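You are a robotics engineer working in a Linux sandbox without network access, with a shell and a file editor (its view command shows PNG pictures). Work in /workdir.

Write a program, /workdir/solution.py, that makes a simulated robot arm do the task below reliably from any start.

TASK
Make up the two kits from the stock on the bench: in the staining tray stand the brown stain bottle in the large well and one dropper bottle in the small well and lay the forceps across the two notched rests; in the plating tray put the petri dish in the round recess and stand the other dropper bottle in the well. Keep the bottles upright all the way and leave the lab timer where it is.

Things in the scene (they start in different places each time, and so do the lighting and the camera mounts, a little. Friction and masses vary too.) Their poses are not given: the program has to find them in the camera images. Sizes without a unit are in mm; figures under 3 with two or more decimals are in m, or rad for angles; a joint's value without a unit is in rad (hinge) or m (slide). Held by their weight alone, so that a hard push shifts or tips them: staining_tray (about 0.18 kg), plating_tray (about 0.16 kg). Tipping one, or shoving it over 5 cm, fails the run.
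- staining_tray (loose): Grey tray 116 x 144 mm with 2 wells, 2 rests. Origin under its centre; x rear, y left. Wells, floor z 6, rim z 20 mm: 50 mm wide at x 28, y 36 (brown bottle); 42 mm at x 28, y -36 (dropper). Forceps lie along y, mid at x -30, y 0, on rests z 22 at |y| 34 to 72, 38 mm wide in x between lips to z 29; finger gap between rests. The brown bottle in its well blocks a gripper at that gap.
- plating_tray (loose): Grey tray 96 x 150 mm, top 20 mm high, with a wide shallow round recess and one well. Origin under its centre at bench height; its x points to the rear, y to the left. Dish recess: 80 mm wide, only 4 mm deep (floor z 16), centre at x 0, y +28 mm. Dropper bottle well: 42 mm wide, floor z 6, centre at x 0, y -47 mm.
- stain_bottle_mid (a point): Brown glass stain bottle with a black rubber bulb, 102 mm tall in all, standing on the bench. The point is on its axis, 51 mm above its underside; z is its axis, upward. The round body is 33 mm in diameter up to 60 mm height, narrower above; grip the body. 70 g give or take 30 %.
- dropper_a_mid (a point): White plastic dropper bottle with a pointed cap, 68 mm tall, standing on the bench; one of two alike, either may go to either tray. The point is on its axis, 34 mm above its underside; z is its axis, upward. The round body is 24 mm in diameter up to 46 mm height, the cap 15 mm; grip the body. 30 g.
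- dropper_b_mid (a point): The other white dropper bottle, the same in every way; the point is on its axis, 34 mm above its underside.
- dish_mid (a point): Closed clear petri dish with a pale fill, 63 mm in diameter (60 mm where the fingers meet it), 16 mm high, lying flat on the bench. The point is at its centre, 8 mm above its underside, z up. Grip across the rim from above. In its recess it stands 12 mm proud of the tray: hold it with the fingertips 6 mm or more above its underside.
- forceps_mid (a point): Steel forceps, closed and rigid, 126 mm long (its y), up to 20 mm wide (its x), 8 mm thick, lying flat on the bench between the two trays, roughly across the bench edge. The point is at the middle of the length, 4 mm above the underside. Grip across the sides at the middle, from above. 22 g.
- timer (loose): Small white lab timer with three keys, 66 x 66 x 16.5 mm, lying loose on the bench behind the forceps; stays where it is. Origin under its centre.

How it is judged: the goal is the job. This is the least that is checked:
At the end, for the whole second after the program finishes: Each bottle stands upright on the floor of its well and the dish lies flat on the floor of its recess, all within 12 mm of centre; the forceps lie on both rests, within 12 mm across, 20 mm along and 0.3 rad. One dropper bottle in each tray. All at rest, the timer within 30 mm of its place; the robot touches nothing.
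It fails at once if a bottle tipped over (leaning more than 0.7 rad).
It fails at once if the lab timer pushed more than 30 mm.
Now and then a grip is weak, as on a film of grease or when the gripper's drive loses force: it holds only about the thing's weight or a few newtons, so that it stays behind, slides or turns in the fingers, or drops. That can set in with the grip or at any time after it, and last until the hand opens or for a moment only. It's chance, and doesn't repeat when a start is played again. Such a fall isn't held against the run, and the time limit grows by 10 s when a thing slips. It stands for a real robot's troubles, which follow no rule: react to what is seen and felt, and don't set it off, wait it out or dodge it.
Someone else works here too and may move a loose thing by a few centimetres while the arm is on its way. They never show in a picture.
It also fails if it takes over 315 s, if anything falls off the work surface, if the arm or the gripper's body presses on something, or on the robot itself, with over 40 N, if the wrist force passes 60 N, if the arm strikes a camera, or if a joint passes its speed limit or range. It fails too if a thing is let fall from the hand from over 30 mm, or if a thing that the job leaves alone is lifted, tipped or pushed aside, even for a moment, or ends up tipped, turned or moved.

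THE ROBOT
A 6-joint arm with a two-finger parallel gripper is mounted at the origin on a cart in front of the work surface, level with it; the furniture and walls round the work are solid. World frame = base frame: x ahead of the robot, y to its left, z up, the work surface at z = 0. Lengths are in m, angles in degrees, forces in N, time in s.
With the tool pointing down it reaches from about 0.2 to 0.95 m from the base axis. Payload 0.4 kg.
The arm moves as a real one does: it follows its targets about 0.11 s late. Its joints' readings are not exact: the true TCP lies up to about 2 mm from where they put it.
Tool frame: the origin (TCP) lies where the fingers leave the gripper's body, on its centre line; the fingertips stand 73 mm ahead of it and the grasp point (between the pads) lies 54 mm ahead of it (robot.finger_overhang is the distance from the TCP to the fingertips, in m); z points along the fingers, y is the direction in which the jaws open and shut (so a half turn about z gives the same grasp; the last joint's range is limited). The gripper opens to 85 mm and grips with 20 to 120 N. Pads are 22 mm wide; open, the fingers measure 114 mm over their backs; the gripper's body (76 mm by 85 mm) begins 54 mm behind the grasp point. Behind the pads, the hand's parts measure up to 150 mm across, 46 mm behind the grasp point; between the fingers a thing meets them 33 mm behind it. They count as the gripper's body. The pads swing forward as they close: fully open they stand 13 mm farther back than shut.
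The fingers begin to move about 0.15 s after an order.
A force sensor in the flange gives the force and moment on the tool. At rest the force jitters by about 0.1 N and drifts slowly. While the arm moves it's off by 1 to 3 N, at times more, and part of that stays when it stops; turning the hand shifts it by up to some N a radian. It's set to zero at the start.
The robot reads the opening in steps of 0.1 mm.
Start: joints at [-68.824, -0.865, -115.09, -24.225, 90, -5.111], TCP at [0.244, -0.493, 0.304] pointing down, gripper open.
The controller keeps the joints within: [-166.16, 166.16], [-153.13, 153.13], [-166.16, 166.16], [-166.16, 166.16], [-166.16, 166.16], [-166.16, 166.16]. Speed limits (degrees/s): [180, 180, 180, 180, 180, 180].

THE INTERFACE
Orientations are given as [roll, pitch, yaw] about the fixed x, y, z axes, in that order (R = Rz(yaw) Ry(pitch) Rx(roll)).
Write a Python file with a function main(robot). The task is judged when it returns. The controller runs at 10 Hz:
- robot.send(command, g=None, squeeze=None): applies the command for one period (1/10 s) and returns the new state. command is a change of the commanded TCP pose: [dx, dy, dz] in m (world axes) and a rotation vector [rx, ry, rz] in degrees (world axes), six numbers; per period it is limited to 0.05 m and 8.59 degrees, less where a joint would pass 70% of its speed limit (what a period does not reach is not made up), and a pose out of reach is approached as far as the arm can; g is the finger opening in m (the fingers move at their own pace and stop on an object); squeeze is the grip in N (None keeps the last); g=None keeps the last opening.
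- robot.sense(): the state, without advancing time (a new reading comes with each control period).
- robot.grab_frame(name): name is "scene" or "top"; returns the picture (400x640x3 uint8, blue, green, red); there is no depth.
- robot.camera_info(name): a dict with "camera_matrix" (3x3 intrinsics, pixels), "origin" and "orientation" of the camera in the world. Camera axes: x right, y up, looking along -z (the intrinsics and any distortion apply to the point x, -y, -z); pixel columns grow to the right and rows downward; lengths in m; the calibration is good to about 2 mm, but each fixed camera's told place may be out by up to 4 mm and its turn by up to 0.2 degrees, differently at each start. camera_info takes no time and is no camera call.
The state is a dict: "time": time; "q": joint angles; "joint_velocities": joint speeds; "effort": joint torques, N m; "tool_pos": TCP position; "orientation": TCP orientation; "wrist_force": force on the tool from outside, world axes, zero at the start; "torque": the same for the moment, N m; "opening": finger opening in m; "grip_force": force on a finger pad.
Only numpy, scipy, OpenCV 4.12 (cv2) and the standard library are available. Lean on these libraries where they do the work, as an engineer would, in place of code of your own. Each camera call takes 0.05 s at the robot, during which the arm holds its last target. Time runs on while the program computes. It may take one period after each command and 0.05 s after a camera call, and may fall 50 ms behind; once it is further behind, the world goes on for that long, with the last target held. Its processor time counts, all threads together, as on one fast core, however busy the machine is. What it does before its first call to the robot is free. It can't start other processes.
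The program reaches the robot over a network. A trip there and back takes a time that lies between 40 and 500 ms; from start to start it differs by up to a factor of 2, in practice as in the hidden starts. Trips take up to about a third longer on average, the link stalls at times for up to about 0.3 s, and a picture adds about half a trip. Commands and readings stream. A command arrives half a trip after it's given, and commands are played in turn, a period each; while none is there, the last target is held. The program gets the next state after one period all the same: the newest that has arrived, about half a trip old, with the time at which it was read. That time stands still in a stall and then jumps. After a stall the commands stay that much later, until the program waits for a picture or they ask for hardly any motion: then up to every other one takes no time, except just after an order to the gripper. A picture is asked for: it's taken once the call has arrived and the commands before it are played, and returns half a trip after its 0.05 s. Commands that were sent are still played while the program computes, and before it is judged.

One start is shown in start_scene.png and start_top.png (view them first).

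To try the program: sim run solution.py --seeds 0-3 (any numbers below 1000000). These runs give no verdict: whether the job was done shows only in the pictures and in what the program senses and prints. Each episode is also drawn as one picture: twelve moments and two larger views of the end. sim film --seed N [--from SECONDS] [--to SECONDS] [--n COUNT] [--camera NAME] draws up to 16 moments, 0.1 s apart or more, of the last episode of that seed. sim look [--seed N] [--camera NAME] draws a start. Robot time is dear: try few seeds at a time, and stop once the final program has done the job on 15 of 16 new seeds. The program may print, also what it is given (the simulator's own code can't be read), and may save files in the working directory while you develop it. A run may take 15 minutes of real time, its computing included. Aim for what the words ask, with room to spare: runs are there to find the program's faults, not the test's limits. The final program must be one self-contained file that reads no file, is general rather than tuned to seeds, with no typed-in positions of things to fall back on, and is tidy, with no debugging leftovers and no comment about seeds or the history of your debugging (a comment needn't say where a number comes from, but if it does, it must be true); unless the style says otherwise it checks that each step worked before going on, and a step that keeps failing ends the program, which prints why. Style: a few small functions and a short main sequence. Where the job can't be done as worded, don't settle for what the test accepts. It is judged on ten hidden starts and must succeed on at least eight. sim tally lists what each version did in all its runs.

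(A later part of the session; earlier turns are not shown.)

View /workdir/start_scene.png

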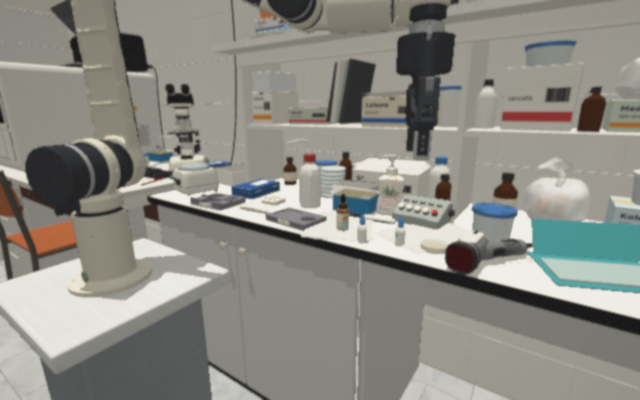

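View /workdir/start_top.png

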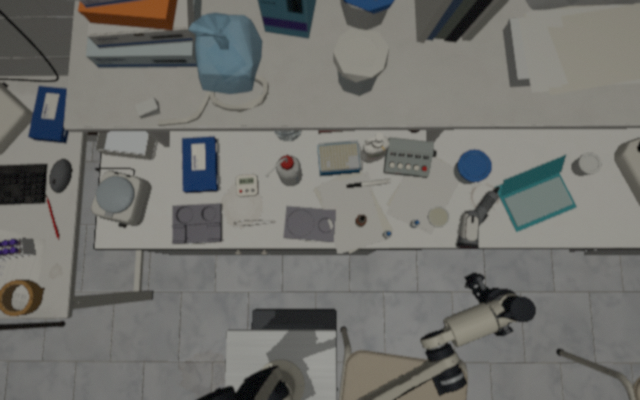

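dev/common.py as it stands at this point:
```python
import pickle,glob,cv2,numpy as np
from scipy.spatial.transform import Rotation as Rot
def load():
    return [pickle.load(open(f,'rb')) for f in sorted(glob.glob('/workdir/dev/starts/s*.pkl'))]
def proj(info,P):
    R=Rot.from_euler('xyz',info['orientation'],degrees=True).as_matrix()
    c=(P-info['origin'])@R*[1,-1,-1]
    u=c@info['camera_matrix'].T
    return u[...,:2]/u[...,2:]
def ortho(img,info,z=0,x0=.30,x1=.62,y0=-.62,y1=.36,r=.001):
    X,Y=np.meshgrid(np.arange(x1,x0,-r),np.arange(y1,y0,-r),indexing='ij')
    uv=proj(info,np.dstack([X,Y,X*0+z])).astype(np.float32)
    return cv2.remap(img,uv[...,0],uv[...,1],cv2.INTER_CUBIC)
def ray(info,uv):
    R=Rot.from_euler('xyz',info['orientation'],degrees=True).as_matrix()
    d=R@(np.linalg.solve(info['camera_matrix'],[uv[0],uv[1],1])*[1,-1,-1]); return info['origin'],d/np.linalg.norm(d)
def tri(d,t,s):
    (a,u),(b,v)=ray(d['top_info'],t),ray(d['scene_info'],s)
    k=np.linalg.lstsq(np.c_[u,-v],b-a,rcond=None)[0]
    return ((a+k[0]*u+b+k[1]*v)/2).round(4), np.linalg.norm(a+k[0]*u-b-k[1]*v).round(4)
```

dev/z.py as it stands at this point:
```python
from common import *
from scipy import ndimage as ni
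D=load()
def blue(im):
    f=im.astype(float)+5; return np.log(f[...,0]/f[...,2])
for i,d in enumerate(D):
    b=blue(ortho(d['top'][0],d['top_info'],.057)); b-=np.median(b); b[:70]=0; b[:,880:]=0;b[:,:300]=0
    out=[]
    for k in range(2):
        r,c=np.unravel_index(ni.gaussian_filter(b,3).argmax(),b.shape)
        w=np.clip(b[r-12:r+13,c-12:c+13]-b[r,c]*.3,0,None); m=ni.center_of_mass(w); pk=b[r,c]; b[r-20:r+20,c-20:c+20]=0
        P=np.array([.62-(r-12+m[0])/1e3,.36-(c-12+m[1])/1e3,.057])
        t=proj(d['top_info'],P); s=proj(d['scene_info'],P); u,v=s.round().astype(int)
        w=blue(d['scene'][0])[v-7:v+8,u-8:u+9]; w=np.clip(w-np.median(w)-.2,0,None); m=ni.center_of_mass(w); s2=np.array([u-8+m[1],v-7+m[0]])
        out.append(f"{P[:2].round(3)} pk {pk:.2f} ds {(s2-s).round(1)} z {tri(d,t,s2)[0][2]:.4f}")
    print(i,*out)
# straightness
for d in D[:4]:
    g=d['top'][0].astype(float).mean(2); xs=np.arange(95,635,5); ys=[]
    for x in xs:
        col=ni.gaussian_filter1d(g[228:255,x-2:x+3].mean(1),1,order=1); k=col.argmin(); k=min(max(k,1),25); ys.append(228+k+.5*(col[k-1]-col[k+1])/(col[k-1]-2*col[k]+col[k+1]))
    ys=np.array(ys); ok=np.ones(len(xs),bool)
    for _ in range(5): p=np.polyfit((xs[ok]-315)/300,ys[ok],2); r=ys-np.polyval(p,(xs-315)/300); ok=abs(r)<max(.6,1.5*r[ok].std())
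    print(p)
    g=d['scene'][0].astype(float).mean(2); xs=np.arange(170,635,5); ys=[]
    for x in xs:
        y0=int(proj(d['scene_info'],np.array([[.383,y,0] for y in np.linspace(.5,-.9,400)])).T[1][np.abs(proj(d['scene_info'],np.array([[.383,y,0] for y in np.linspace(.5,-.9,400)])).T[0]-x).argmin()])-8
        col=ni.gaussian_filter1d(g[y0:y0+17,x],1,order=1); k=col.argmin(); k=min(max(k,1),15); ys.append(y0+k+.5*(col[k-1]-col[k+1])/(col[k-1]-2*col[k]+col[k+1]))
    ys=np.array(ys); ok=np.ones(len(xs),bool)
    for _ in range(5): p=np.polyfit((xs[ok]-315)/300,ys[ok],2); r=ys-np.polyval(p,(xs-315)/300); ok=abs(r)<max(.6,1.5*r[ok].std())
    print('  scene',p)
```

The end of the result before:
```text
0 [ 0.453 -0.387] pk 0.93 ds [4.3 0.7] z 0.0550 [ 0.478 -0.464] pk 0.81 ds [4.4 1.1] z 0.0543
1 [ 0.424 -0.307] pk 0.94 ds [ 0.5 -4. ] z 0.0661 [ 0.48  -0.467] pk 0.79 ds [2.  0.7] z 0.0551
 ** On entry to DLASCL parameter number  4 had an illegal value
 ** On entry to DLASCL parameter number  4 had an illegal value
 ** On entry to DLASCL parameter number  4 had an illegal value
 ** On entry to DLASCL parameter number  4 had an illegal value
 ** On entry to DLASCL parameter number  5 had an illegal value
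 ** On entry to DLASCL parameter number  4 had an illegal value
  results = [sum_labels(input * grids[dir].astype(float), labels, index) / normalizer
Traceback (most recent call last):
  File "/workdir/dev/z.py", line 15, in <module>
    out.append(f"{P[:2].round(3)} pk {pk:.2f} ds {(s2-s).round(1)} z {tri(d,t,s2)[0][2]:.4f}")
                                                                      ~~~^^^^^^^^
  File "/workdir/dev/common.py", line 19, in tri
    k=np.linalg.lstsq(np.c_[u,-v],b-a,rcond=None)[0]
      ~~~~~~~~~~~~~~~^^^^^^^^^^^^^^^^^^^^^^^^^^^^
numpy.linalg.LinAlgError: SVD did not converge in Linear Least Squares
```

```bash
cd /workdir; sed -i 's/np.clip(w-np.median(w)-.2,0,None)/np.clip(w-np.median(w)-.2,1e-9,None)/; s/\[v-7:v+8,u-8:u+9\]/[v-7:v+8,u-8:u+9]/' dev/z.py; python3 dev/z.py
```

```text
0 [ 0.453 -0.387] pk 0.93 ds [4.3 0.7] z 0.0550 [ 0.478 -0.464] pk 0.81 ds [4.4 1.1] z 0.0543
1 [ 0.424 -0.307] pk 0.94 ds [ 0.5 -4. ] z 0.0661 [ 0.48  -0.467] pk 0.79 ds [2.  0.7] z 0.0551
2 [ 0.477 -0.389] pk 0.95 ds [-1.2  1.5] z 0.0535 [ 0.472 -0.228] pk 0.95 ds [-0.5  0.2] z 0.0566
3 [ 0.499 -0.474] pk 0.98 ds [-2.1 -0.2] z 0.0574 [ 0.461 -0.311] pk 0.92 ds [-2.6 -3.8] z 0.0663
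4 [ 0.47  -0.303] pk 0.81 ds [-1.8 -3.5] z 0.0657 [ 0.457 -0.224] pk 0.80 ds [ 0.6 -2.2] z 0.0626
5 [ 0.488 -0.228] pk 0.76 ds [-0.3 -0.1] z 0.0572 [ 0.486 -0.305] pk 0.73 ds [-2.9 -2.6] z 0.0639
6 [ 0.479 -0.475] pk 0.57 ds [-1.5 -1.3] z 0.0600 [ 0.445 -0.388] pk 0.57 ds [-1.1 -1.3] z 0.0599
7 [ 0.453 -0.309] pk 0.89 ds [-0.3 -0.7] z 0.0588 [ 0.48  -0.467] pk 0.97 ds [0.7 1.6] z 0.0534
8 [ 0.477 -0.472] pk 0.75 ds [-0.1 -1.3] z 0.0598 [ 0.467 -0.389] pk 0.70 ds [ 0.1 -0.9] z 0.0592
9 [ 0.482 -0.303] pk 0.88 ds [-3.3 -3. ] z 0.0648 [ 0.48 -0.39] pk 0.80 ds [-0.3  0.6] z 0.0557
10 [ 0.496 -0.468] pk 0.74 ds [ 1.8 -0.6] z 0.0583 [ 0.487 -0.225] pk 0.62 ds [-0.4  0.4] z 0.0560
11 [ 0.457 -0.387] pk 0.95 ds [0.6 0.8] z 0.0551 [ 0.461 -0.232] pk 0.97 ds [-0.3  0.3] z 0.0563
12 [ 0.497 -0.462] pk 0.86 ds [2.5 0.9] z 0.0549 [ 0.489 -0.389] pk 0.77 ds [2.1 1. ] z 0.0545
13 [ 0.439 -0.386] pk 0.61 ds [-0.4 -0.2] z 0.0575 [ 0.495 -0.465] pk 0.59 ds [-0.1  0.1] z 0.0568
14 [ 0.47  -0.306] pk 0.91 ds [-1.6 -2.8] z 0.0639 [ 0.496 -0.464] pk 0.82 ds [ 2.  -0.1] z 0.0571
15 [ 0.488 -0.224] pk 0.57 ds [-0.4 -0.5] z 0.0583 [ 0.444 -0.387] pk 0.55 ds [3.  0.5] z 0.0555
[ 1.22720091e-01 -5.66329146e+00  2.38217237e+02]
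  scene [-1.21123808e-01  7.53754770e+01  2.40041859e+02]
[-1.37081451e-01  1.99195558e+00  2.47246406e+02]
  scene [1.26694621e-01 6.46414970e+01 2.35705298e+02]
[-1.26800221e-02 -8.78328663e+00  2.40940704e+02]
  scene [1.27102866e-01 7.75281736e+01 2.37283014e+02]
[ 6.53432026e-02 -4.29028166e+00  2.41150243e+02]
  scene [-1.16156985e-01  8.69103858e+01  2.42065873e+02]
```

```bash
cd /workdir; cat > dev/ex.py <<'E'
import numpy as np, cv2, pickle
from scipy.spatial.transform import Rotation as Rot
def hand(yaw,lean=0): return Rot.from_euler('xyz',[180,-lean,yaw],degrees=True)
def main(robot):
    log=[]; pics=[]
    def step(c=np.zeros(6),**k):
        s=robot.send(c,**k); log.append((np.array(c),s)); return s
    def wait(n,**k):
        for _ in range(n): step(**k)
    def go(p,R,v=.2,rep=2):
        for i in range(rep):
            s=robot.sense(); R0=Rot.from_euler('xyz',s['orientation'],degrees=True)
            d=np.r_[np.array(p)-R.apply([0,0,.054])-s['tool_pos'],(R*R0.inv()).as_rotvec(degrees=True)]
            print(i,'t',round(s['time'],1),'d',(d[:3]*1e3).round(1),d[3:].round(2),'q',s['q'].round(0),'F',s['wrist_force'].round(1))
            n=int(10*max(np.linalg.norm(d[:3])/v,np.linalg.norm(d[3:])/40))+3
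            for w in np.diff((1-np.cos(np.linspace(0,np.pi,n+1)))/2): step(d*w)
            wait(10)
    def shot(n):
        pics.append((n,robot.grab_frame('top'),robot.grab_frame('scene'),robot.sense()))
    go([.30,-.33,.08],hand(0,45)); shot('open')
    wait(15,g=0); shot('shut')
    go([.28,-.2,.14],hand(-90)); wait(10,g=.06); shot('look')
    go([.453,-.387,.14],hand(-90)); shot('hover')
    go([.44,-.08,.14],hand(-90),rep=1); shot('hover')
    go([.46,.24,.14],hand(-90)); shot('hover')
    go([.26,.1,.14],hand(-90),rep=1); shot('look')
    go([.43,-.226,.15],hand(0,40)); shot('lean')
    pickle.dump((log,pics,robot.camera_info('top'),robot.camera_info('scene')),open('/workdir/dev/ex.pkl','wb'))
E
sim run dev/ex.py --seeds 0; cat > dev/z.py <<'E'
from common import *
log,pics,ti,si=pickle.load(open('dev/ex.pkl','rb'))
cv2.imwrite('dev/z0.png',np.vstack([np.hstack([pics[2*i][1],pics[2*i][2][:,100:500],pics[2*i+1][1],pics[2*i+1][2][:,100:500]]) for i in range(4)]))
o=[]
for p in pics[:2]:
    s=p[3]; R=Rot.from_euler('xyz',s['orientation'],degrees=True); tip=s['tool_pos']+R.apply([0,0,.0726]); print(tip,s['opening'])
    im=ortho(p[1],ti,tip[2],tip[0]-.12,tip[0]+.04,tip[1]-.1,tip[1]+.1,.00025); cv2.drawMarker(im,(400,160),(0,0,255)); o.append(im)
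cv2.imwrite('dev/z1.png',np.hstack(o))
for c,s in log[:45]: print(s['time'],(c[:3]*1e3).round(1),(s['tool_pos']*1e3).round(1),s['wrist_force'].round(1),abs(s['joint_velocities']).max().round(2))
E
python3 dev/z.py
```

View /workdir/dev/z0.png

View /workdir/dev/z1.png

```text
seed 0: ran (44.75 s)
  peaks (forces smoothed over 0.04 s; joint_speed as a share of its limit): {'wrist_N': 1.14, 'joint_speed': 0.47}
  printed:
    0 t 0.0 d [  18.8  161.7 -182.1] [-25.3  -40.62  60.16] q [ -69.   -1. -115.  -24.   90.   -5.] F [0. 0. 0.]
    1 t 3.0 d [-0.5  1.5 -3.7] [0.06 0.53 0.03] q [ -72.   22. -151. -100.  133.  -65.] F [-5.1 -3.2 -3.9]
    0 t 9.1 d [ 18.1 129.9  75.9] [ 35.16  35.2  -84.91] q [ -72.   22. -151. -100.  132.  -65.] F [-5.4 -2.7 -3.9]
    1 t 12.8 d [-0.  -0.1  0.1] [-0.03  0.01  0.04] q [ -44.  -25. -150.  -35.   90.   46.] F [ 3.3 -1.3  0.3]
    0 t 16.7 d [ 173.  -186.8   -0.2] [ 0.03 -0.   -0.03] q [ -44.  -25. -150.  -35.   90.   46.] F [ 3.  -1.2 -0. ]
    1 t 19.2 d [ 0.3  0.3 -0. ] [ 0.01 -0.01  0.03] q [ -45.   14. -115.  -40.   90.   45.] F [ 2.8 -1.2  0.3]
    0 t 22.1 d [-1.330e+01  3.067e+02  1.000e-01] [-0.02 -0.   -0.04] q [ -45.   14. -115.  -40.   90.   45.] F [ 3.3 -1.2  0.4]
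    0 t 26.6 d [ 2.0e+01  3.2e+02 -1.0e-01] [0.01 0.02 0.01] q [ -17.   -6. -137.  -42.   90.   73.] F [ 3.1 -1.5  0.3]
    1 t 29.5 d [0.1 0.1 0.2] [-0.02 -0.02  0.01] q [  22.    5. -127.  -42.   90.  112.] F [ 3.2 -1.5  0.4]
    0 t 32.4 d [-2.001e+02 -1.401e+02 -1.000e-01] [ 0.02  0.01 -0.01] q [  22.    5. -127.  -42.   90.  112.] F [ 3.2 -1.2  0.6]
    0 t 36.5 d [ 135.3 -325.9   -2.6] [-31.3 -31.3  86. ] q [  11.  -43. -157.  -24.   90.  101.] F [ 3.1 -1.2  0.1]
    1 t 40.3 d [0.3 0.2 0. ] [ 0.02 -0.01  0.05] q [ -44.   12. -148. -100.  116.  -36.] F [-6.  -2.9 -3.7]
seed 0 drawn, picture: /workdir/pics/film_17_0.png
1 run
[ 0.3132114  -0.32987433  0.06679359] 0.08535
[ 0.31319999 -0.32988686  0.0667904 ] 0.0
0.0 [ 0.1  0.8 -0.9] [ 243.  -491.7  300.3] [0. 0. 0.] 0.14
0.0 [ 0.3  2.5 -2.8] [ 243.  -491.7  300.3] [0. 0. 0.] 0.14
0.05 [ 0.5  4.  -4.5] [ 243.1 -491.7  300.4] [ 0.3 -0.3  0.9] 0.25
0.1417 [ 0.6  5.5 -6.2] [ 243.1 -491.7  300.4] [ 0.3 -0.1  0.8] 0.41
0.2417 [ 0.8  6.9 -7.8] [ 243.  -491.7  300.3] [-0.4 -0.2  0.1] 0.17
0.3333 [ 0.9  8.2 -9.2] [ 243.  -491.7  300.3] [-0.5 -0.2 -0. ] 1.4
0.4417 [  1.1   9.2 -10.4] [ 243.6 -492.1  300.9] [-0.3 -0.6  0.8] 8.34
0.5417 [  1.2  10.1 -11.4] [ 243.6 -490.3  299. ] [-0.6 -0.3 -0.3] 15.63
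0.65 [  1.3  10.8 -12.2] [ 243.4 -486.5  294.8] [-0.7  0.7  1. ] 22.9
0.75 [  1.3  11.3 -12.7] [ 244.  -481.2  288.8] [-2.  -0.9  1.3] 29.75
0.85 [  1.3  11.5 -13. ] [ 245.  -474.4  281.2] [-0.6 -1.4  0.6] 36.25
0.9417 [  1.3  11.5 -13. ] [ 246.1 -467.1  273. ] [-1.9 -1.5 -0.5] 41.29
1.0333 [  1.3  11.3 -12.7] [ 247.3 -458.8  263.7] [-1.5  0.6  1. ] 45.48
1.1333 [  1.3  10.8 -12.2] [ 248.5 -448.9  252.9] [-1.5  0.6 -1. ] 49.17
1.25 [  1.2  10.1 -11.4] [ 250.1 -436.5  240.2] [-3.1 -0.5 -0.3] 52.19
1.35 [  1.1   9.2 -10.4] [ 251.7 -425.2  227.7] [-3.7  0.4 -2.7] 54.03
1.45 [ 0.9  8.2 -9.2] [ 253.4 -414.   215.2] [-3.7 -2.1 -1.4] 52.15
1.55 [ 0.8  6.9 -7.8] [ 255.2 -402.7  202.8] [-3.9  0.1 -1.3] 53.11
1.65 [ 0.6  5.5 -6.2] [ 256.4 -391.6  190. ] [-3.8  0.  -1.1] 52.21
1.75 [ 0.5  4.  -4.5] [ 257.6 -380.8  177.7] [-4.7 -0.4 -3. ] 49.56
1.85 [ 0.3  2.5 -2.8] [ 258.8 -370.5  166.2] [-3.8 -1.9 -3.3] 45.12
1.95 [ 0.1  0.8 -0.9] [ 259.8 -361.1  155.7] [-3.4 -1.8 -3.7] 39.87
2.05 [0. 0. 0.] [ 260.6 -353.   146.6] [-3.8 -2.3 -3.1] 32.42
2.1417 [0. 0. 0.] [ 261.4 -346.6  139.5] [-5.9 -1.6 -3.4] 27.54
2.25 [0. 0. 0.] [ 262.  -340.2  132.3] [-5.2 -2.7 -3. ] 21.03
2.35 [0. 0. 0.] [ 262.5 -335.7  127.4] [-5.2 -3.1 -4.3] 14.57
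2.4417 [0. 0. 0.] [ 262.8 -333.1  124.4] [-5.4 -2.3 -4.4] 8.86
2.55 [0. 0. 0.] [ 262.7 -331.7  122.6] [-5.4 -3.2 -4.1] 3.09
2.65 [0. 0. 0.] [ 262.6 -331.5  122.1] [-4.8 -3.2 -3.9] 0.9
2.75 [0. 0. 0.] [ 262.5 -331.5  122. ] [-5.4 -3.2 -4. ] 0.37
2.85 [0. 0. 0.] [ 262.4 -331.5  122. ] [-5.4 -3.4 -3.9] 0.27
2.95 [0. 0. 0.] [ 262.3 -331.5  121.9] [-5.1 -3.2 -3.9] 0.13
3.05 [-0.1  0.4 -0.9] [ 262.3 -331.5  121.9] [-4.9 -3.3 -3.9] 0.09
3.15 [-0.3  0.8 -1.9] [ 262.3 -331.5  121.8] [-4.8 -3.2 -4.3] 0.12
3.25 [-0.1  0.4 -0.9] [ 262.3 -331.5  121.8] [-4.9 -3.3 -3.8] 0.16
3.35 [0. 0. 0.] [ 262.3 -331.5  121.8] [-4.9 -3.2 -3.6] 0.09
3.45 [0. 0. 0.] [ 262.3 -331.5  121.8] [-4.9 -3.2 -4. ] 0.17
3.5417 [0. 0. 0.] [ 262.3 -331.5  121.8] [-5.  -3.3 -4. ] 0.56
3.6417 [0. 0. 0.] [ 262.1 -331.3  121.2] [-5.3 -3.6 -4.4] 1.86
3.75 [0. 0. 0.] [ 261.6 -330.9  119.6] [-5.4 -2.9 -4.5] 1.93
3.85 [0. 0. 0.] [ 261.4 -330.4  118.5] [-5.3 -3.3 -3.6] 1.01
3.95 [0. 0. 0.] [ 261.4 -330.2  118.2] [-5.5 -3.  -3.8] 0.31
4.05 [0. 0. 0.] [ 261.6 -330.1  118.1] [-5.6 -3.  -3.8] 0.22
4.1417 [0. 0. 0.] [ 261.7 -330.   118.1] [-5.7 -3.3 -3.8] 0.2
4.2417 [0. 0. 0.] [ 261.8 -330.   118.1] [-5.5 -3.  -3.3] 0.2
```

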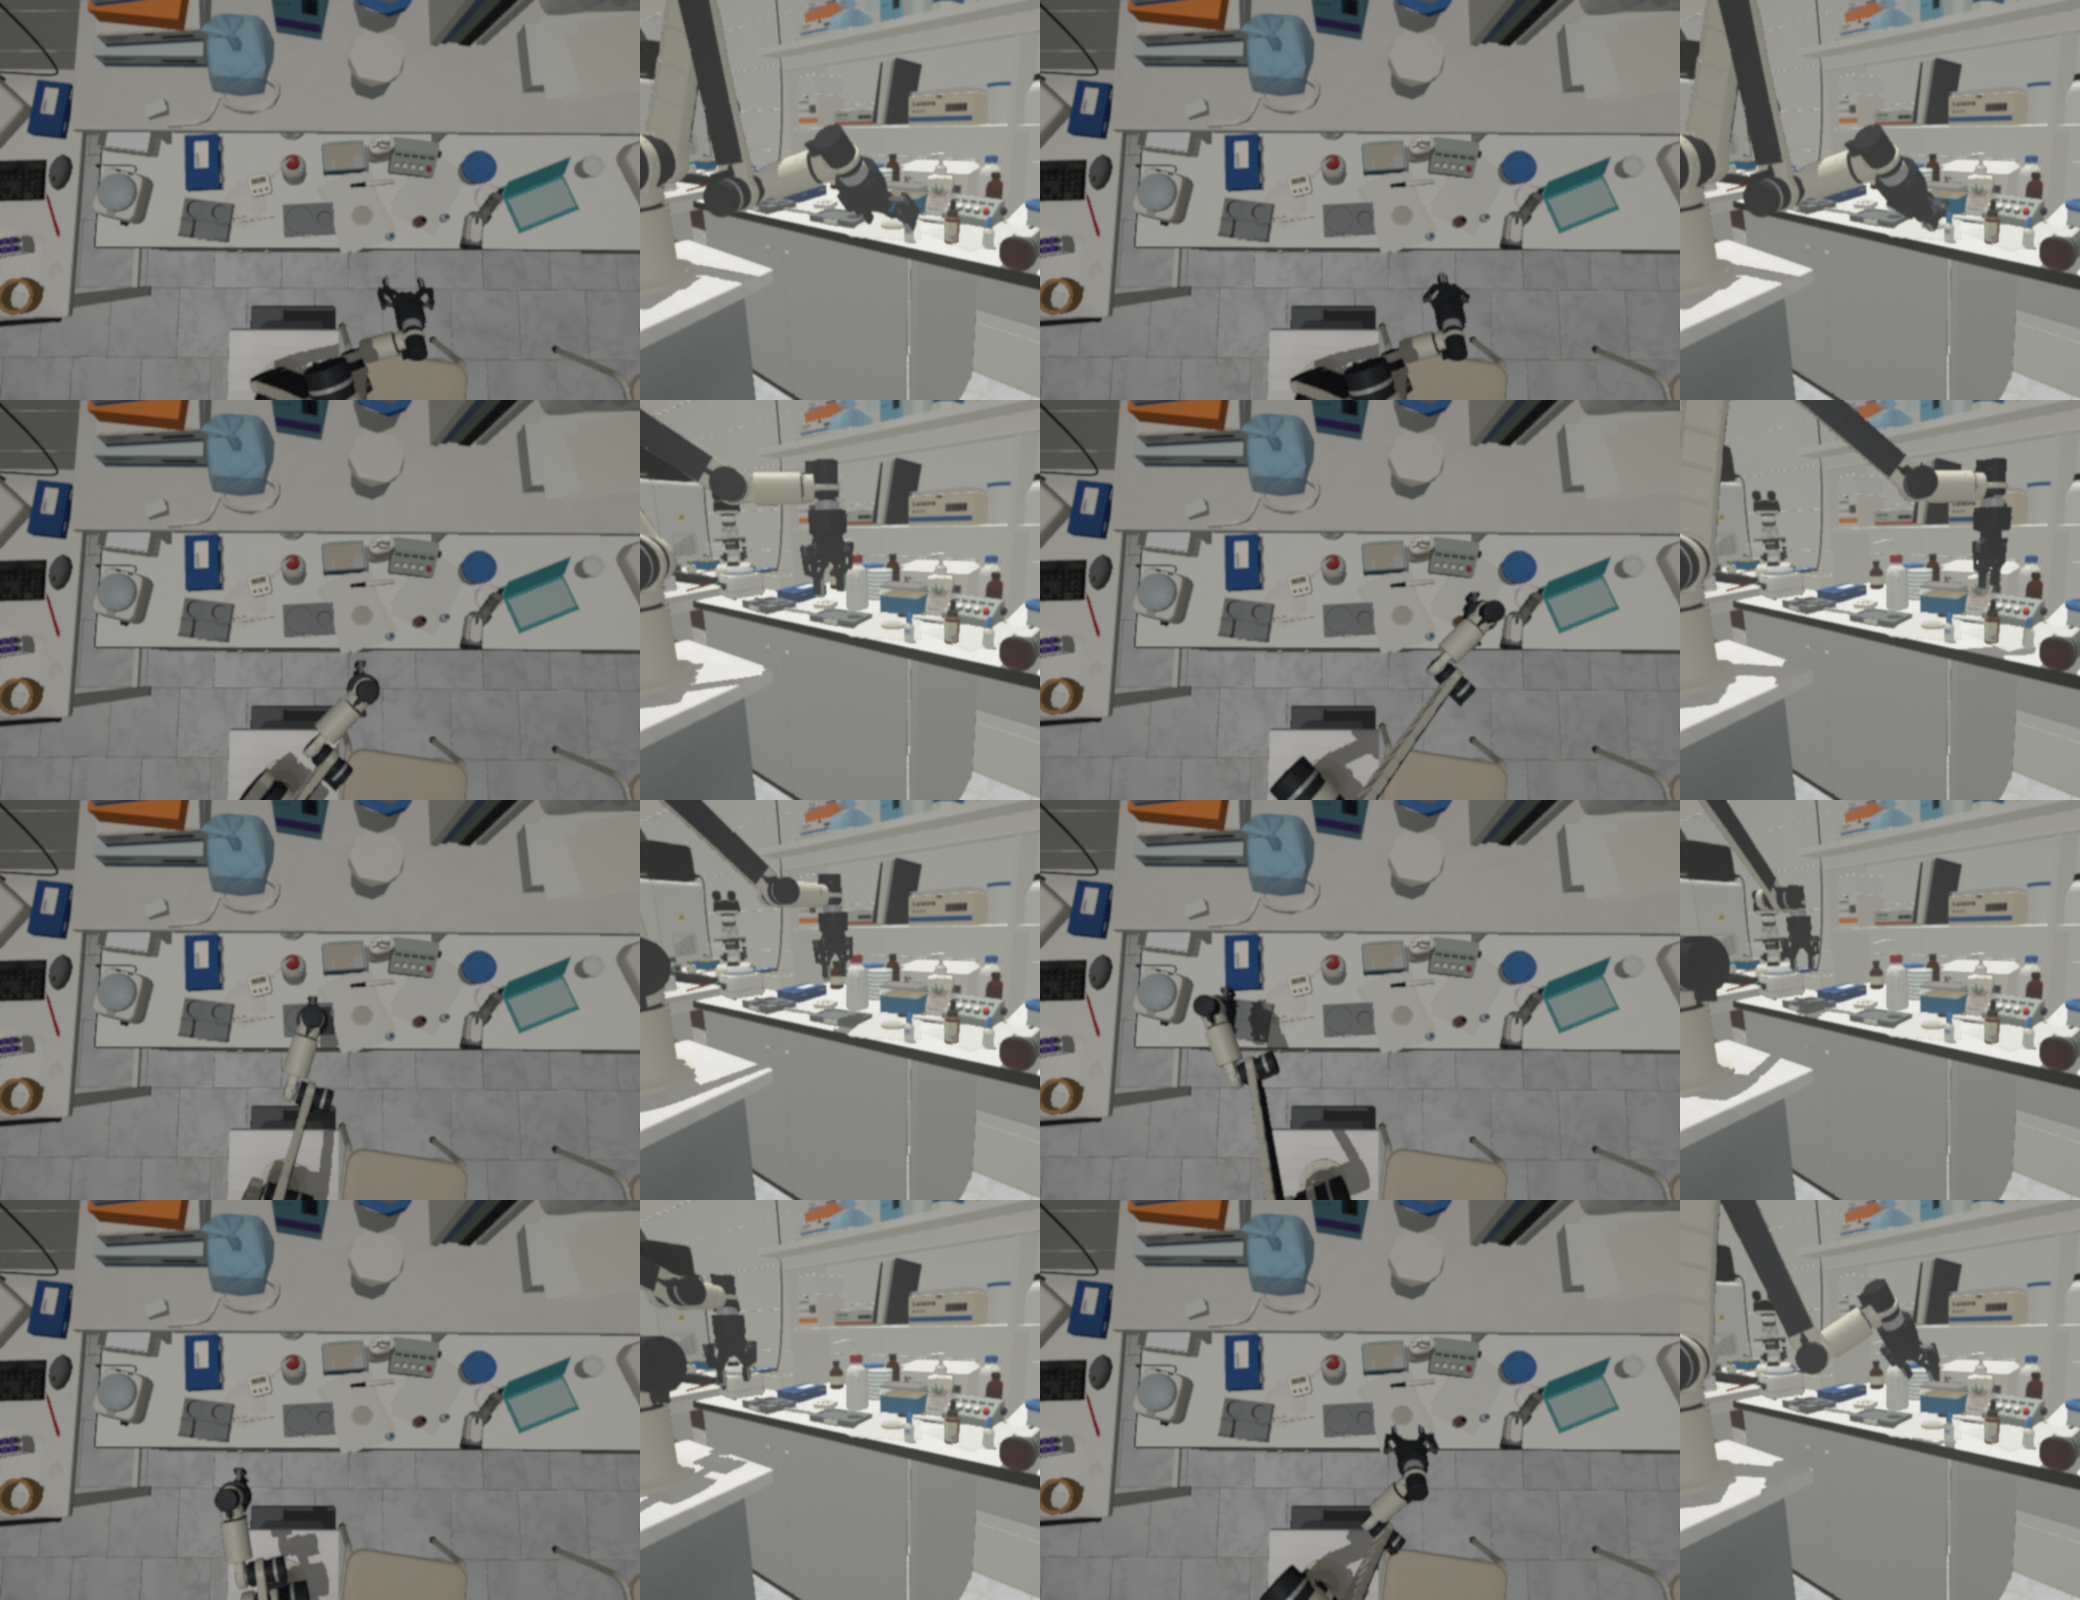

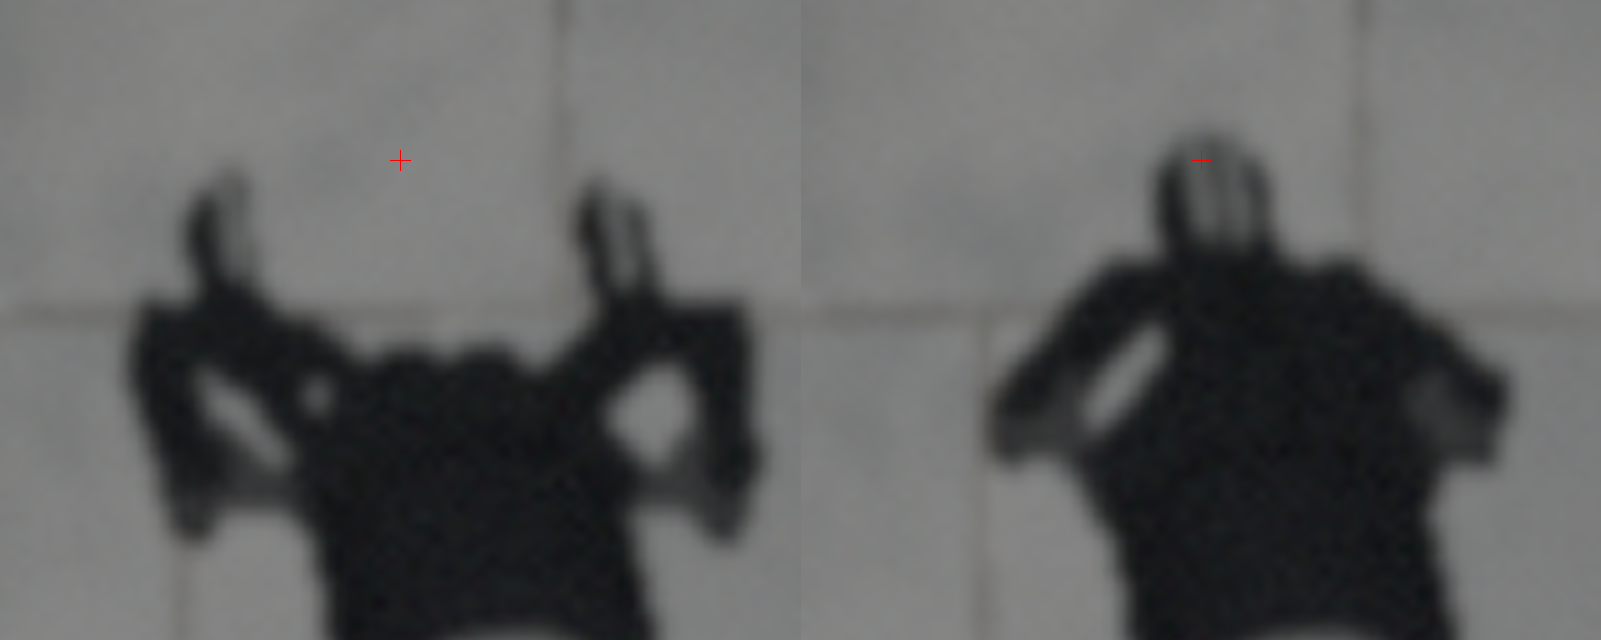

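```bash
cd /workdir; cat > dev/vision.py <<'E'
"""Make up the staining kit and the plating kit from the stock on the bench.

The top camera, calibrated against the hand, finds everything; the scene camera
tells whether a target was moved while the arm hid it from above. The program
looks, moves one thing, and looks again until both kits are seen to be complete.
Lengths are in m and angles in rad. A pose is (x, y, yaw) on the bench.
"""
from collections import Counter, namedtuple

import cv2
import numpy as np
from scipy import ndimage, optimize
from scipy.spatial.transform import Rotation

# Trays: half size, and round holes as (x, y, radius, floor height).
TRAY_HALF = {"staining": (0.058, 0.072), "plating": (0.048, 0.075)}
TRAY_HOLES = {"staining": [(0.028, 0.036, 0.025, 0.006), (0.028, -0.036, 0.021, 0.006)],
              "plating": [(0.0, 0.028, 0.040, 0.016), (0.0, -0.047, 0.021, 0.006)]}
TRAY_TOP = 0.020

# The strip of bench that is searched, mapped at 1 mm per cell (rows along x).
STRIP_MIN, STRIP_MAX, CELL = np.array([0.36, -0.56]), np.array([0.62, 0.42]), 0.001
GRID = np.stack(np.meshgrid(*(np.arange(a, b - CELL / 2, CELL) for a, b in zip(STRIP_MIN, STRIP_MAX)),
                            indexing="ij"), -1)
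FREE_BENCH = (GRID[..., 0] > 0.395) & (GRID[..., 0] < 0.555) & (GRID[..., 1] > -0.515)


class Failure(Exception):
    """A step that cannot be done; ends the program."""


# ---------------------------------------------------------------- geometry

def turn(yaw):
    return np.array([[np.cos(yaw), -np.sin(yaw)], [np.sin(yaw), np.cos(yaw)]])


def to_world(pose, local):
    return np.asarray(local) @ turn(pose[2]).T + pose[:2]


def to_local(pose, world):
    return (np.asarray(world) - pose[:2]) @ turn(pose[2])


def box_distance(pose, half, points):
    """Signed distance of points from a rectangle (negative inside)."""
    d = np.abs(to_local(pose, points)) - half
    return np.linalg.norm(np.maximum(d, 0), axis=-1) + np.minimum(np.maximum(d[..., 0], d[..., 1]), 0)


def circle(n):
    a = np.linspace(0, 2 * np.pi, n, endpoint=False)
    return np.c_[np.cos(a), np.sin(a)]


class Camera:
    def __init__(self, info):
        self.origin = np.array(info["origin"], float)
        axes = Rotation.from_euler("xyz", info["orientation"], degrees=True).as_matrix() * [1, -1, -1]
        self.matrix = np.array(info["camera_matrix"]) @ axes.T

    def project(self, xy, z):
        p = (np.c_[xy, np.broadcast_to(z, len(xy))] - self.origin) @ self.matrix.T
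        return p[:, :2] / p[:, 2:]

    def slide(self, xy, z_from, z_to):
        """Move points along their lines of sight from one height to another."""
        scale = (self.origin[2] - np.asarray(z_to)) / (self.origin[2] - np.asarray(z_from))
        return self.origin[:2] + (xy - self.origin[:2]) * scale[..., None]

    def rectify(self, picture, z, corner=STRIP_MIN, shape=GRID.shape[:2]):
        """The picture as a map of the plane at height z."""
        plane = np.c_[[0, CELL, 0], [CELL, 0, 0], np.r_[corner, z] - self.origin]
        return cv2.warpPerspective(np.float32(picture), self.matrix @ plane, shape[::-1],
                                   flags=cv2.INTER_CUBIC | cv2.WARP_INVERSE_MAP)


# ---------------------------------------------------------------- finding things

def blur(image, sigma):
    return cv2.GaussianBlur(image, (0, 0), sigma)


def sample(image, xy):
    return ndimage.map_coordinates(image, ((xy - STRIP_MIN) / CELL).T, order=1, mode="nearest")


def kernel_grid(reach, cell=CELL):
    n = round(reach / cell)
    return np.stack(np.mgrid[-n:n + 1, -n:n + 1], -1) * cell


def peak(score, allowed):
    """Place and value of the best allowed cell of a score map."""
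    cell = np.unravel_index(np.where(allowed, score, -np.inf).argmax(), score.shape)
    return GRID[cell], score[cell]


def refine(score, start, steps):
    """Climb to the nearest maximum of score(parameters)."""
    simplex = np.vstack([start, start + np.diag(steps)])
    fit = optimize.minimize(lambda p: -score(p), start, method="Nelder-Mead",
                            options={"initial_simplex": simplex, "xatol": 2e-4, "fatol": np.inf})
    return fit.x, -fit.fun


def thin_lines(image, operation, width):
    return cv2.morphologyEx(image, operation, cv2.getStructuringElement(cv2.MORPH_ELLIPSE, (width, width)))


def find_trays(cam, picture):
    """Both trays' poses, by their dark outlines and the rims of their holes."""
    grey = blur(cam.rectify(picture, TRAY_TOP).mean(2), 1)
    grey /= np.median(grey[FREE_BENCH])
    slope = np.array(np.gradient(grey))
    edges = slope / (np.hypot(*slope) + 0.02)
    rims = np.tanh(thin_lines(np.log(np.maximum(grey, 0.05)), cv2.MORPH_BLACKHAT, 13) / 0.1)
    spread = (np.gradient(edges[0], axis=0) + np.gradient(edges[1], axis=1))
    spread = cv2.resize(spread, None, fx=0.5, fy=0.5, interpolation=cv2.INTER_AREA)

    def fit(name, start):
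        along = np.linspace(-0.92, 0.92, 30)[:, None]
        sides = np.array([[1, 0], [0, 1], [-1, 0], [0, -1]])
        outline = np.vstack([n + along * n[::-1] for n in sides]) * TRAY_HALF[name]
        normals = np.repeat(sides, len(along), 0)
        rings = np.vstack([(x, y) + r * circle(24) for x, y, r, _ in TRAY_HOLES[name]])

        def score(pose):
            xy, n = to_world(pose, outline), normals @ turn(pose[2]).T
            foot_shows = ((cam.origin[:2] - xy) * n).sum(1) > 0
            xy = cam.slide(xy, np.where(foot_shows, 0, TRAY_TOP), TRAY_TOP)
            across = sample(slope[0], xy) * n[:, 0] + sample(slope[1], xy) * n[:, 1]
            return np.tanh(across / 0.05).mean() + 0.3 * sample(rims, to_world(pose, rings)).mean()
        return refine(score, start, [0.003, 0.003, 0.03])

    found = {}
    yaws, cells = np.radians(np.arange(-24, 25, 3)), kernel_grid(0.096, 2 * CELL)
    for name, half in TRAY_HALF.items():
        maps = np.array([cv2.filter2D(spread, -1, np.float32(box_distance((0, 0, a), half, cells) < 0))
                         for a in yaws])
        best = cv2.resize(maps.max(0), None, fx=2, fy=2)
        allowed, found[name] = FREE_BENCH.copy(), []
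        for _ in range(3):
            xy, _ = peak(best, allowed)
            i, j = ((xy - STRIP_MIN) / (2 * CELL)).astype(int)
            found[name].append(fit(name, np.r_[xy, yaws[maps[:, i, j].argmax()]]))
            allowed &= np.abs(GRID[..., 1] - xy[1]) > 0.08
    pairs = [(s, p) for s in found["staining"] for p in found["plating"]
             if np.linalg.norm(s[0][:2] - p[0][:2]) > 0.12]
    s, p = max(pairs, key=lambda pair: pair[0][1] + pair[1][1])
    return {"staining": s, "plating": p}, found


def find_droppers(cam, picture):
    """Small blue caps with nothing blue round them."""
    colour = np.log(np.maximum(cam.rectify(picture, 0.057), 0) + 5)
    blue = colour[..., 0] - colour[..., 2]
    ring = np.float32(np.abs(np.linalg.norm(kernel_grid(0.018), axis=-1) - 0.017) < 0.001)
    spot = blur(blue, 3)
    score = spot - cv2.dilate(spot, np.uint8(ring))
    allowed, found = FREE_BENCH.copy(), []
    for _ in range(3):
        xy, strength = peak(score, allowed)
        xy, _ = refine(lambda p: sample(spot, p[None])[0], xy, [CELL, CELL])
        found.append((xy, strength))
        allowed &= np.linalg.norm(GRID - xy, axis=-1) > 0.02
    return found


def find_stain(cam, picture):
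    """The black cap and bulb, with brown glass beside them."""
    colour = np.log(np.maximum(cam.rectify(picture, 0.085), 0) + 15)
    dark = -blur(colour.max(2), 4)
    red = colour[..., 2] - colour[..., 1]
    brown = blur(red, 8) - blur(red, 25)
    ring = np.uint8(np.abs(np.linalg.norm(kernel_grid(0.032), axis=-1) - 0.031) < 0.001)
    score = dark - cv2.dilate(dark, ring) + 5 * brown
    xy, strength = peak(score, FREE_BENCH)
    second = peak(score, FREE_BENCH & (np.linalg.norm(GRID - xy, axis=-1) > 0.03))
    xy, _ = refine(lambda p: sample(dark, p[None])[0], xy, [CELL, CELL])
    return xy, strength, second


def find_dish(cam, picture):
    """A disc of the dish's size whose colour steps the same way all round its edge."""
    colour = blur(np.log(np.maximum(cam.rectify(picture, 0.008), 0) + 15), 1.5)
    layers = [colour.mean(2), 3 * (colour[..., 1:].mean(2) - colour[..., 0])]
    slopes = np.array([np.gradient(layer) for layer in layers])
    slopes /= np.sqrt((slopes ** 2).sum((0, 1))) + 0.008
    cells = kernel_grid(0.034)
    radius = np.linalg.norm(cells, axis=-1)
    weight = np.exp(-((radius - 0.0295) / 0.0015) ** 2)
    inward = np.float32(-cells * (weight / weight.sum() / np.maximum(radius, CELL))[..., None])
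    shade, yellow = (sum(cv2.filter2D(s[k], -1, inward[..., k]) for k in (0, 1)) for s in slopes)
    score = np.hypot(shade, np.maximum(yellow, 0)) + 0.5 * yellow
    xy, strength = peak(score, FREE_BENCH)
    second = peak(score, FREE_BENCH & (np.linalg.norm(GRID - xy, axis=-1) > 0.03))
    return xy, strength, second


def find_forceps(cam, picture, trays):
    grey = np.log(np.maximum(blur(cam.rectify(picture, 0.004).mean(2), 1), 10))
    lines = np.tanh(np.maximum(thin_lines(grey, cv2.MORPH_BLACKHAT, 13) - 0.015, 0) / 0.06)
    clear = FREE_BENCH.copy()
    for name, pose in trays.items():
        clear &= box_distance(pose, TRAY_HALF[name], GRID) > 0.010
    lines = np.float32(lines * clear)
    cells = kernel_grid(0.08)
    best = (None, -np.inf)
    ys = sorted(p[1] for p in trays.values())
    between = FREE_BENCH & (GRID[..., 1] > ys[0]) & (GRID[..., 1] < ys[1])
    for yaw in np.radians(np.arange(-40, 41, 2)):
        d = box_distance((0, 0, yaw), (0.003, 0.057), cells)
        k = np.exp(-(np.maximum(d, 0) / 0.007) ** 2)
        xy, s = peak(cv2.filter2D(lines, -1, np.float32(k / k.sum())), between)
        if s > best[1]:
            best = (np.r_[xy, yaw], s)
    return best
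E
cat > dev/t.py <<'E'
from common import *
import vision as V, time
np.set_printoptions(precision=3,suppress=True,linewidth=200)
D=load(); o=[]
def px(xy): return tuple(np.int32(np.round(np.array([.36-xy[1],.62-xy[0]])*1e3*16)))
for i,d in enumerate(D):
    cam=V.Camera(d['top_info']); pic=d['top'][0]; t0=time.process_time()
    tr,al=V.find_trays(cam,pic); t1=time.process_time(); dr=V.find_droppers(cam,pic); st=V.find_stain(cam,pic); di=V.find_dish(cam,pic);t2=time.process_time(); fo=V.find_forceps(cam,pic,{k:v[0] for k,v in tr.items()})
    print(i,'T',np.array([t1-t0,t2-t1,time.process_time()-t2]),{k[0]:np.array([c[1] for c in v]) for k,v in al.items()},'dr',np.array([x[1] for x in dr]),'st',np.array([st[1],st[2][1]]),'di',np.array([di[1],di[2][1]]),'fo %.2f'%fo[1])
    im=ortho(pic,d['top_info'],.02); im=cv2.convertScaleAbs(im,alpha=1.4)
    def poly(p,z,c=(0,0,255)): cv2.polylines(im,[np.int32([px(q) for q in cam.slide(p,z,.02)])],True,c,1,cv2.LINE_AA,4)
    sq=np.array([[1,1],[1,-1],[-1,-1],[-1,1]])
    for k,(p,s) in tr.items():
        poly(V.to_world(p,sq*V.TRAY_HALF[k]),.02)
        for x,y,r,_ in V.TRAY_HOLES[k]: poly(V.to_world(p,(x,y)+r*V.circle(30)),.02)
    for xy,_ in dr[:2]: poly(xy+.012*V.circle(20),.0,(0,255,0))
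    poly(st[0]+.0165*V.circle(20),.0,(0,255,0));poly(di[0]+.0315*V.circle(30),.008)
    poly(V.to_world(fo[0],sq*(.01,.063)),.004)
    o.append(im[40:260])
cv2.imwrite(f'dev/z0.png',np.vstack([np.hstack(o[2*i:2*i+2]) for i in range(8)]))
E
python3 dev/t.py
```

View /workdir/dev/z0.png

```text
0 T [0.288 0.207 0.633] {'s': array([0.911, 0.574, 0.317]), 'p': array([0.972, 0.585, 0.307])} dr [0.498 0.456 0.019] st [1.474 0.478] di [0.898 0.543] fo 0.31
1 T [0.27  0.211 0.663] {'s': array([0.97 , 0.523, 0.272]), 'p': array([0.904, 0.628, 0.36 ])} dr [0.564 0.529 0.017] st [1.239 0.232] di [1.036 0.494] fo 0.20
2 T [0.279 0.2   0.634] {'s': array([0.86 , 0.487, 0.284]), 'p': array([0.902, 0.61 , 0.352])} dr [0.577 0.56  0.014] st [0.919 0.317] di [0.895 0.579] fo 0.27
3 T [0.279 0.199 0.655] {'s': array([0.752, 0.439, 0.289]), 'p': array([0.843, 0.463, 0.334])} dr [0.564 0.544 0.012] st [1.377 0.322] di [0.96  0.544] fo 0.28
4 T [0.266 0.172 0.61 ] {'s': array([0.965, 0.426, 0.085]), 'p': array([0.783, 0.53 , 0.317])} dr [0.501 0.478 0.005] st [1.243 0.588] di [1.187 0.52 ] fo 0.24
5 T [0.263 0.19  0.655] {'s': array([0.778, 0.498, 0.144]), 'p': array([0.901, 0.536, 0.368])} dr [0.442 0.423 0.037] st [1.611 0.359] di [1.201 0.624] fo 0.21
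6 T [0.289 0.195 0.644] {'s': array([0.878, 0.364, 0.41 ]), 'p': array([0.649, 0.47 , 0.289])} dr [0.363 0.355 0.006] st [0.898 0.358] di [1.155 0.517] fo 0.23
7 T [0.266 0.189 0.628] {'s': array([0.975, 0.561, 0.345]), 'p': array([1.013, 0.505, 0.291])} dr [0.549 0.544 0.012] st [1.357 0.469] di [1.074 0.55 ] fo 0.28
8 T [0.276 0.201 0.623] {'s': array([0.874, 0.335, 0.097]), 'p': array([0.66 , 0.494, 0.304])} dr [0.407 0.37  0.031] st [1.498 0.51 ] di [1.201 0.55 ] fo 0.25
9 T [0.247 0.175 0.619] {'s': array([0.767, 0.496, 0.279]), 'p': array([0.853, 0.427, 0.348])} dr [0.501 0.477 0.018] st [1.512 0.388] di [1.155 0.548] fo 0.28
10 T [0.283 0.202 0.634] {'s': array([0.889, 0.342, 0.256]), 'p': array([0.719, 0.478, 0.303])} dr [0.456 0.394 0.008] st [1.013 0.345] di [0.954 0.507] fo 0.22
11 T [0.291 0.196 0.605] {'s': array([0.421, 0.446, 0.247]), 'p': array([0.815, 0.43 , 0.237])} dr [0.562 0.546 0.009] st [1.096 0.53 ] di [1.005 0.629] fo 0.40
12 T [0.283 0.195 0.624] {'s': array([0.884, 0.57 , 0.285]), 'p': array([1.002, 0.503, 0.314])} dr [0.492 0.474 0.007] st [1.424 0.438] di [1.14  0.525] fo 0.26
13 T [0.279 0.185 0.616] {'s': array([0.84 , 0.505, 0.282]), 'p': array([0.884, 0.461, 0.277])} dr [0.398 0.366 0.005] st [0.963 0.316] di [0.897 0.51 ] fo 0.23
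14 T [0.245 0.17  0.585] {'s': array([0.912, 0.405, 0.095]), 'p': array([0.951, 0.52 , 0.325])} dr [0.557 0.528 0.014] st [1.401 0.4  ] di [1.012 0.603] fo 0.31
15 T [0.247 0.177 0.589] {'s': array([0.882, 0.122, 0.122]), 'p': array([0.585, 0.469, 0.236])} dr [0.357 0.342 0.004] st [1.008 0.368] di [1.13  0.488] fo 0.22
```

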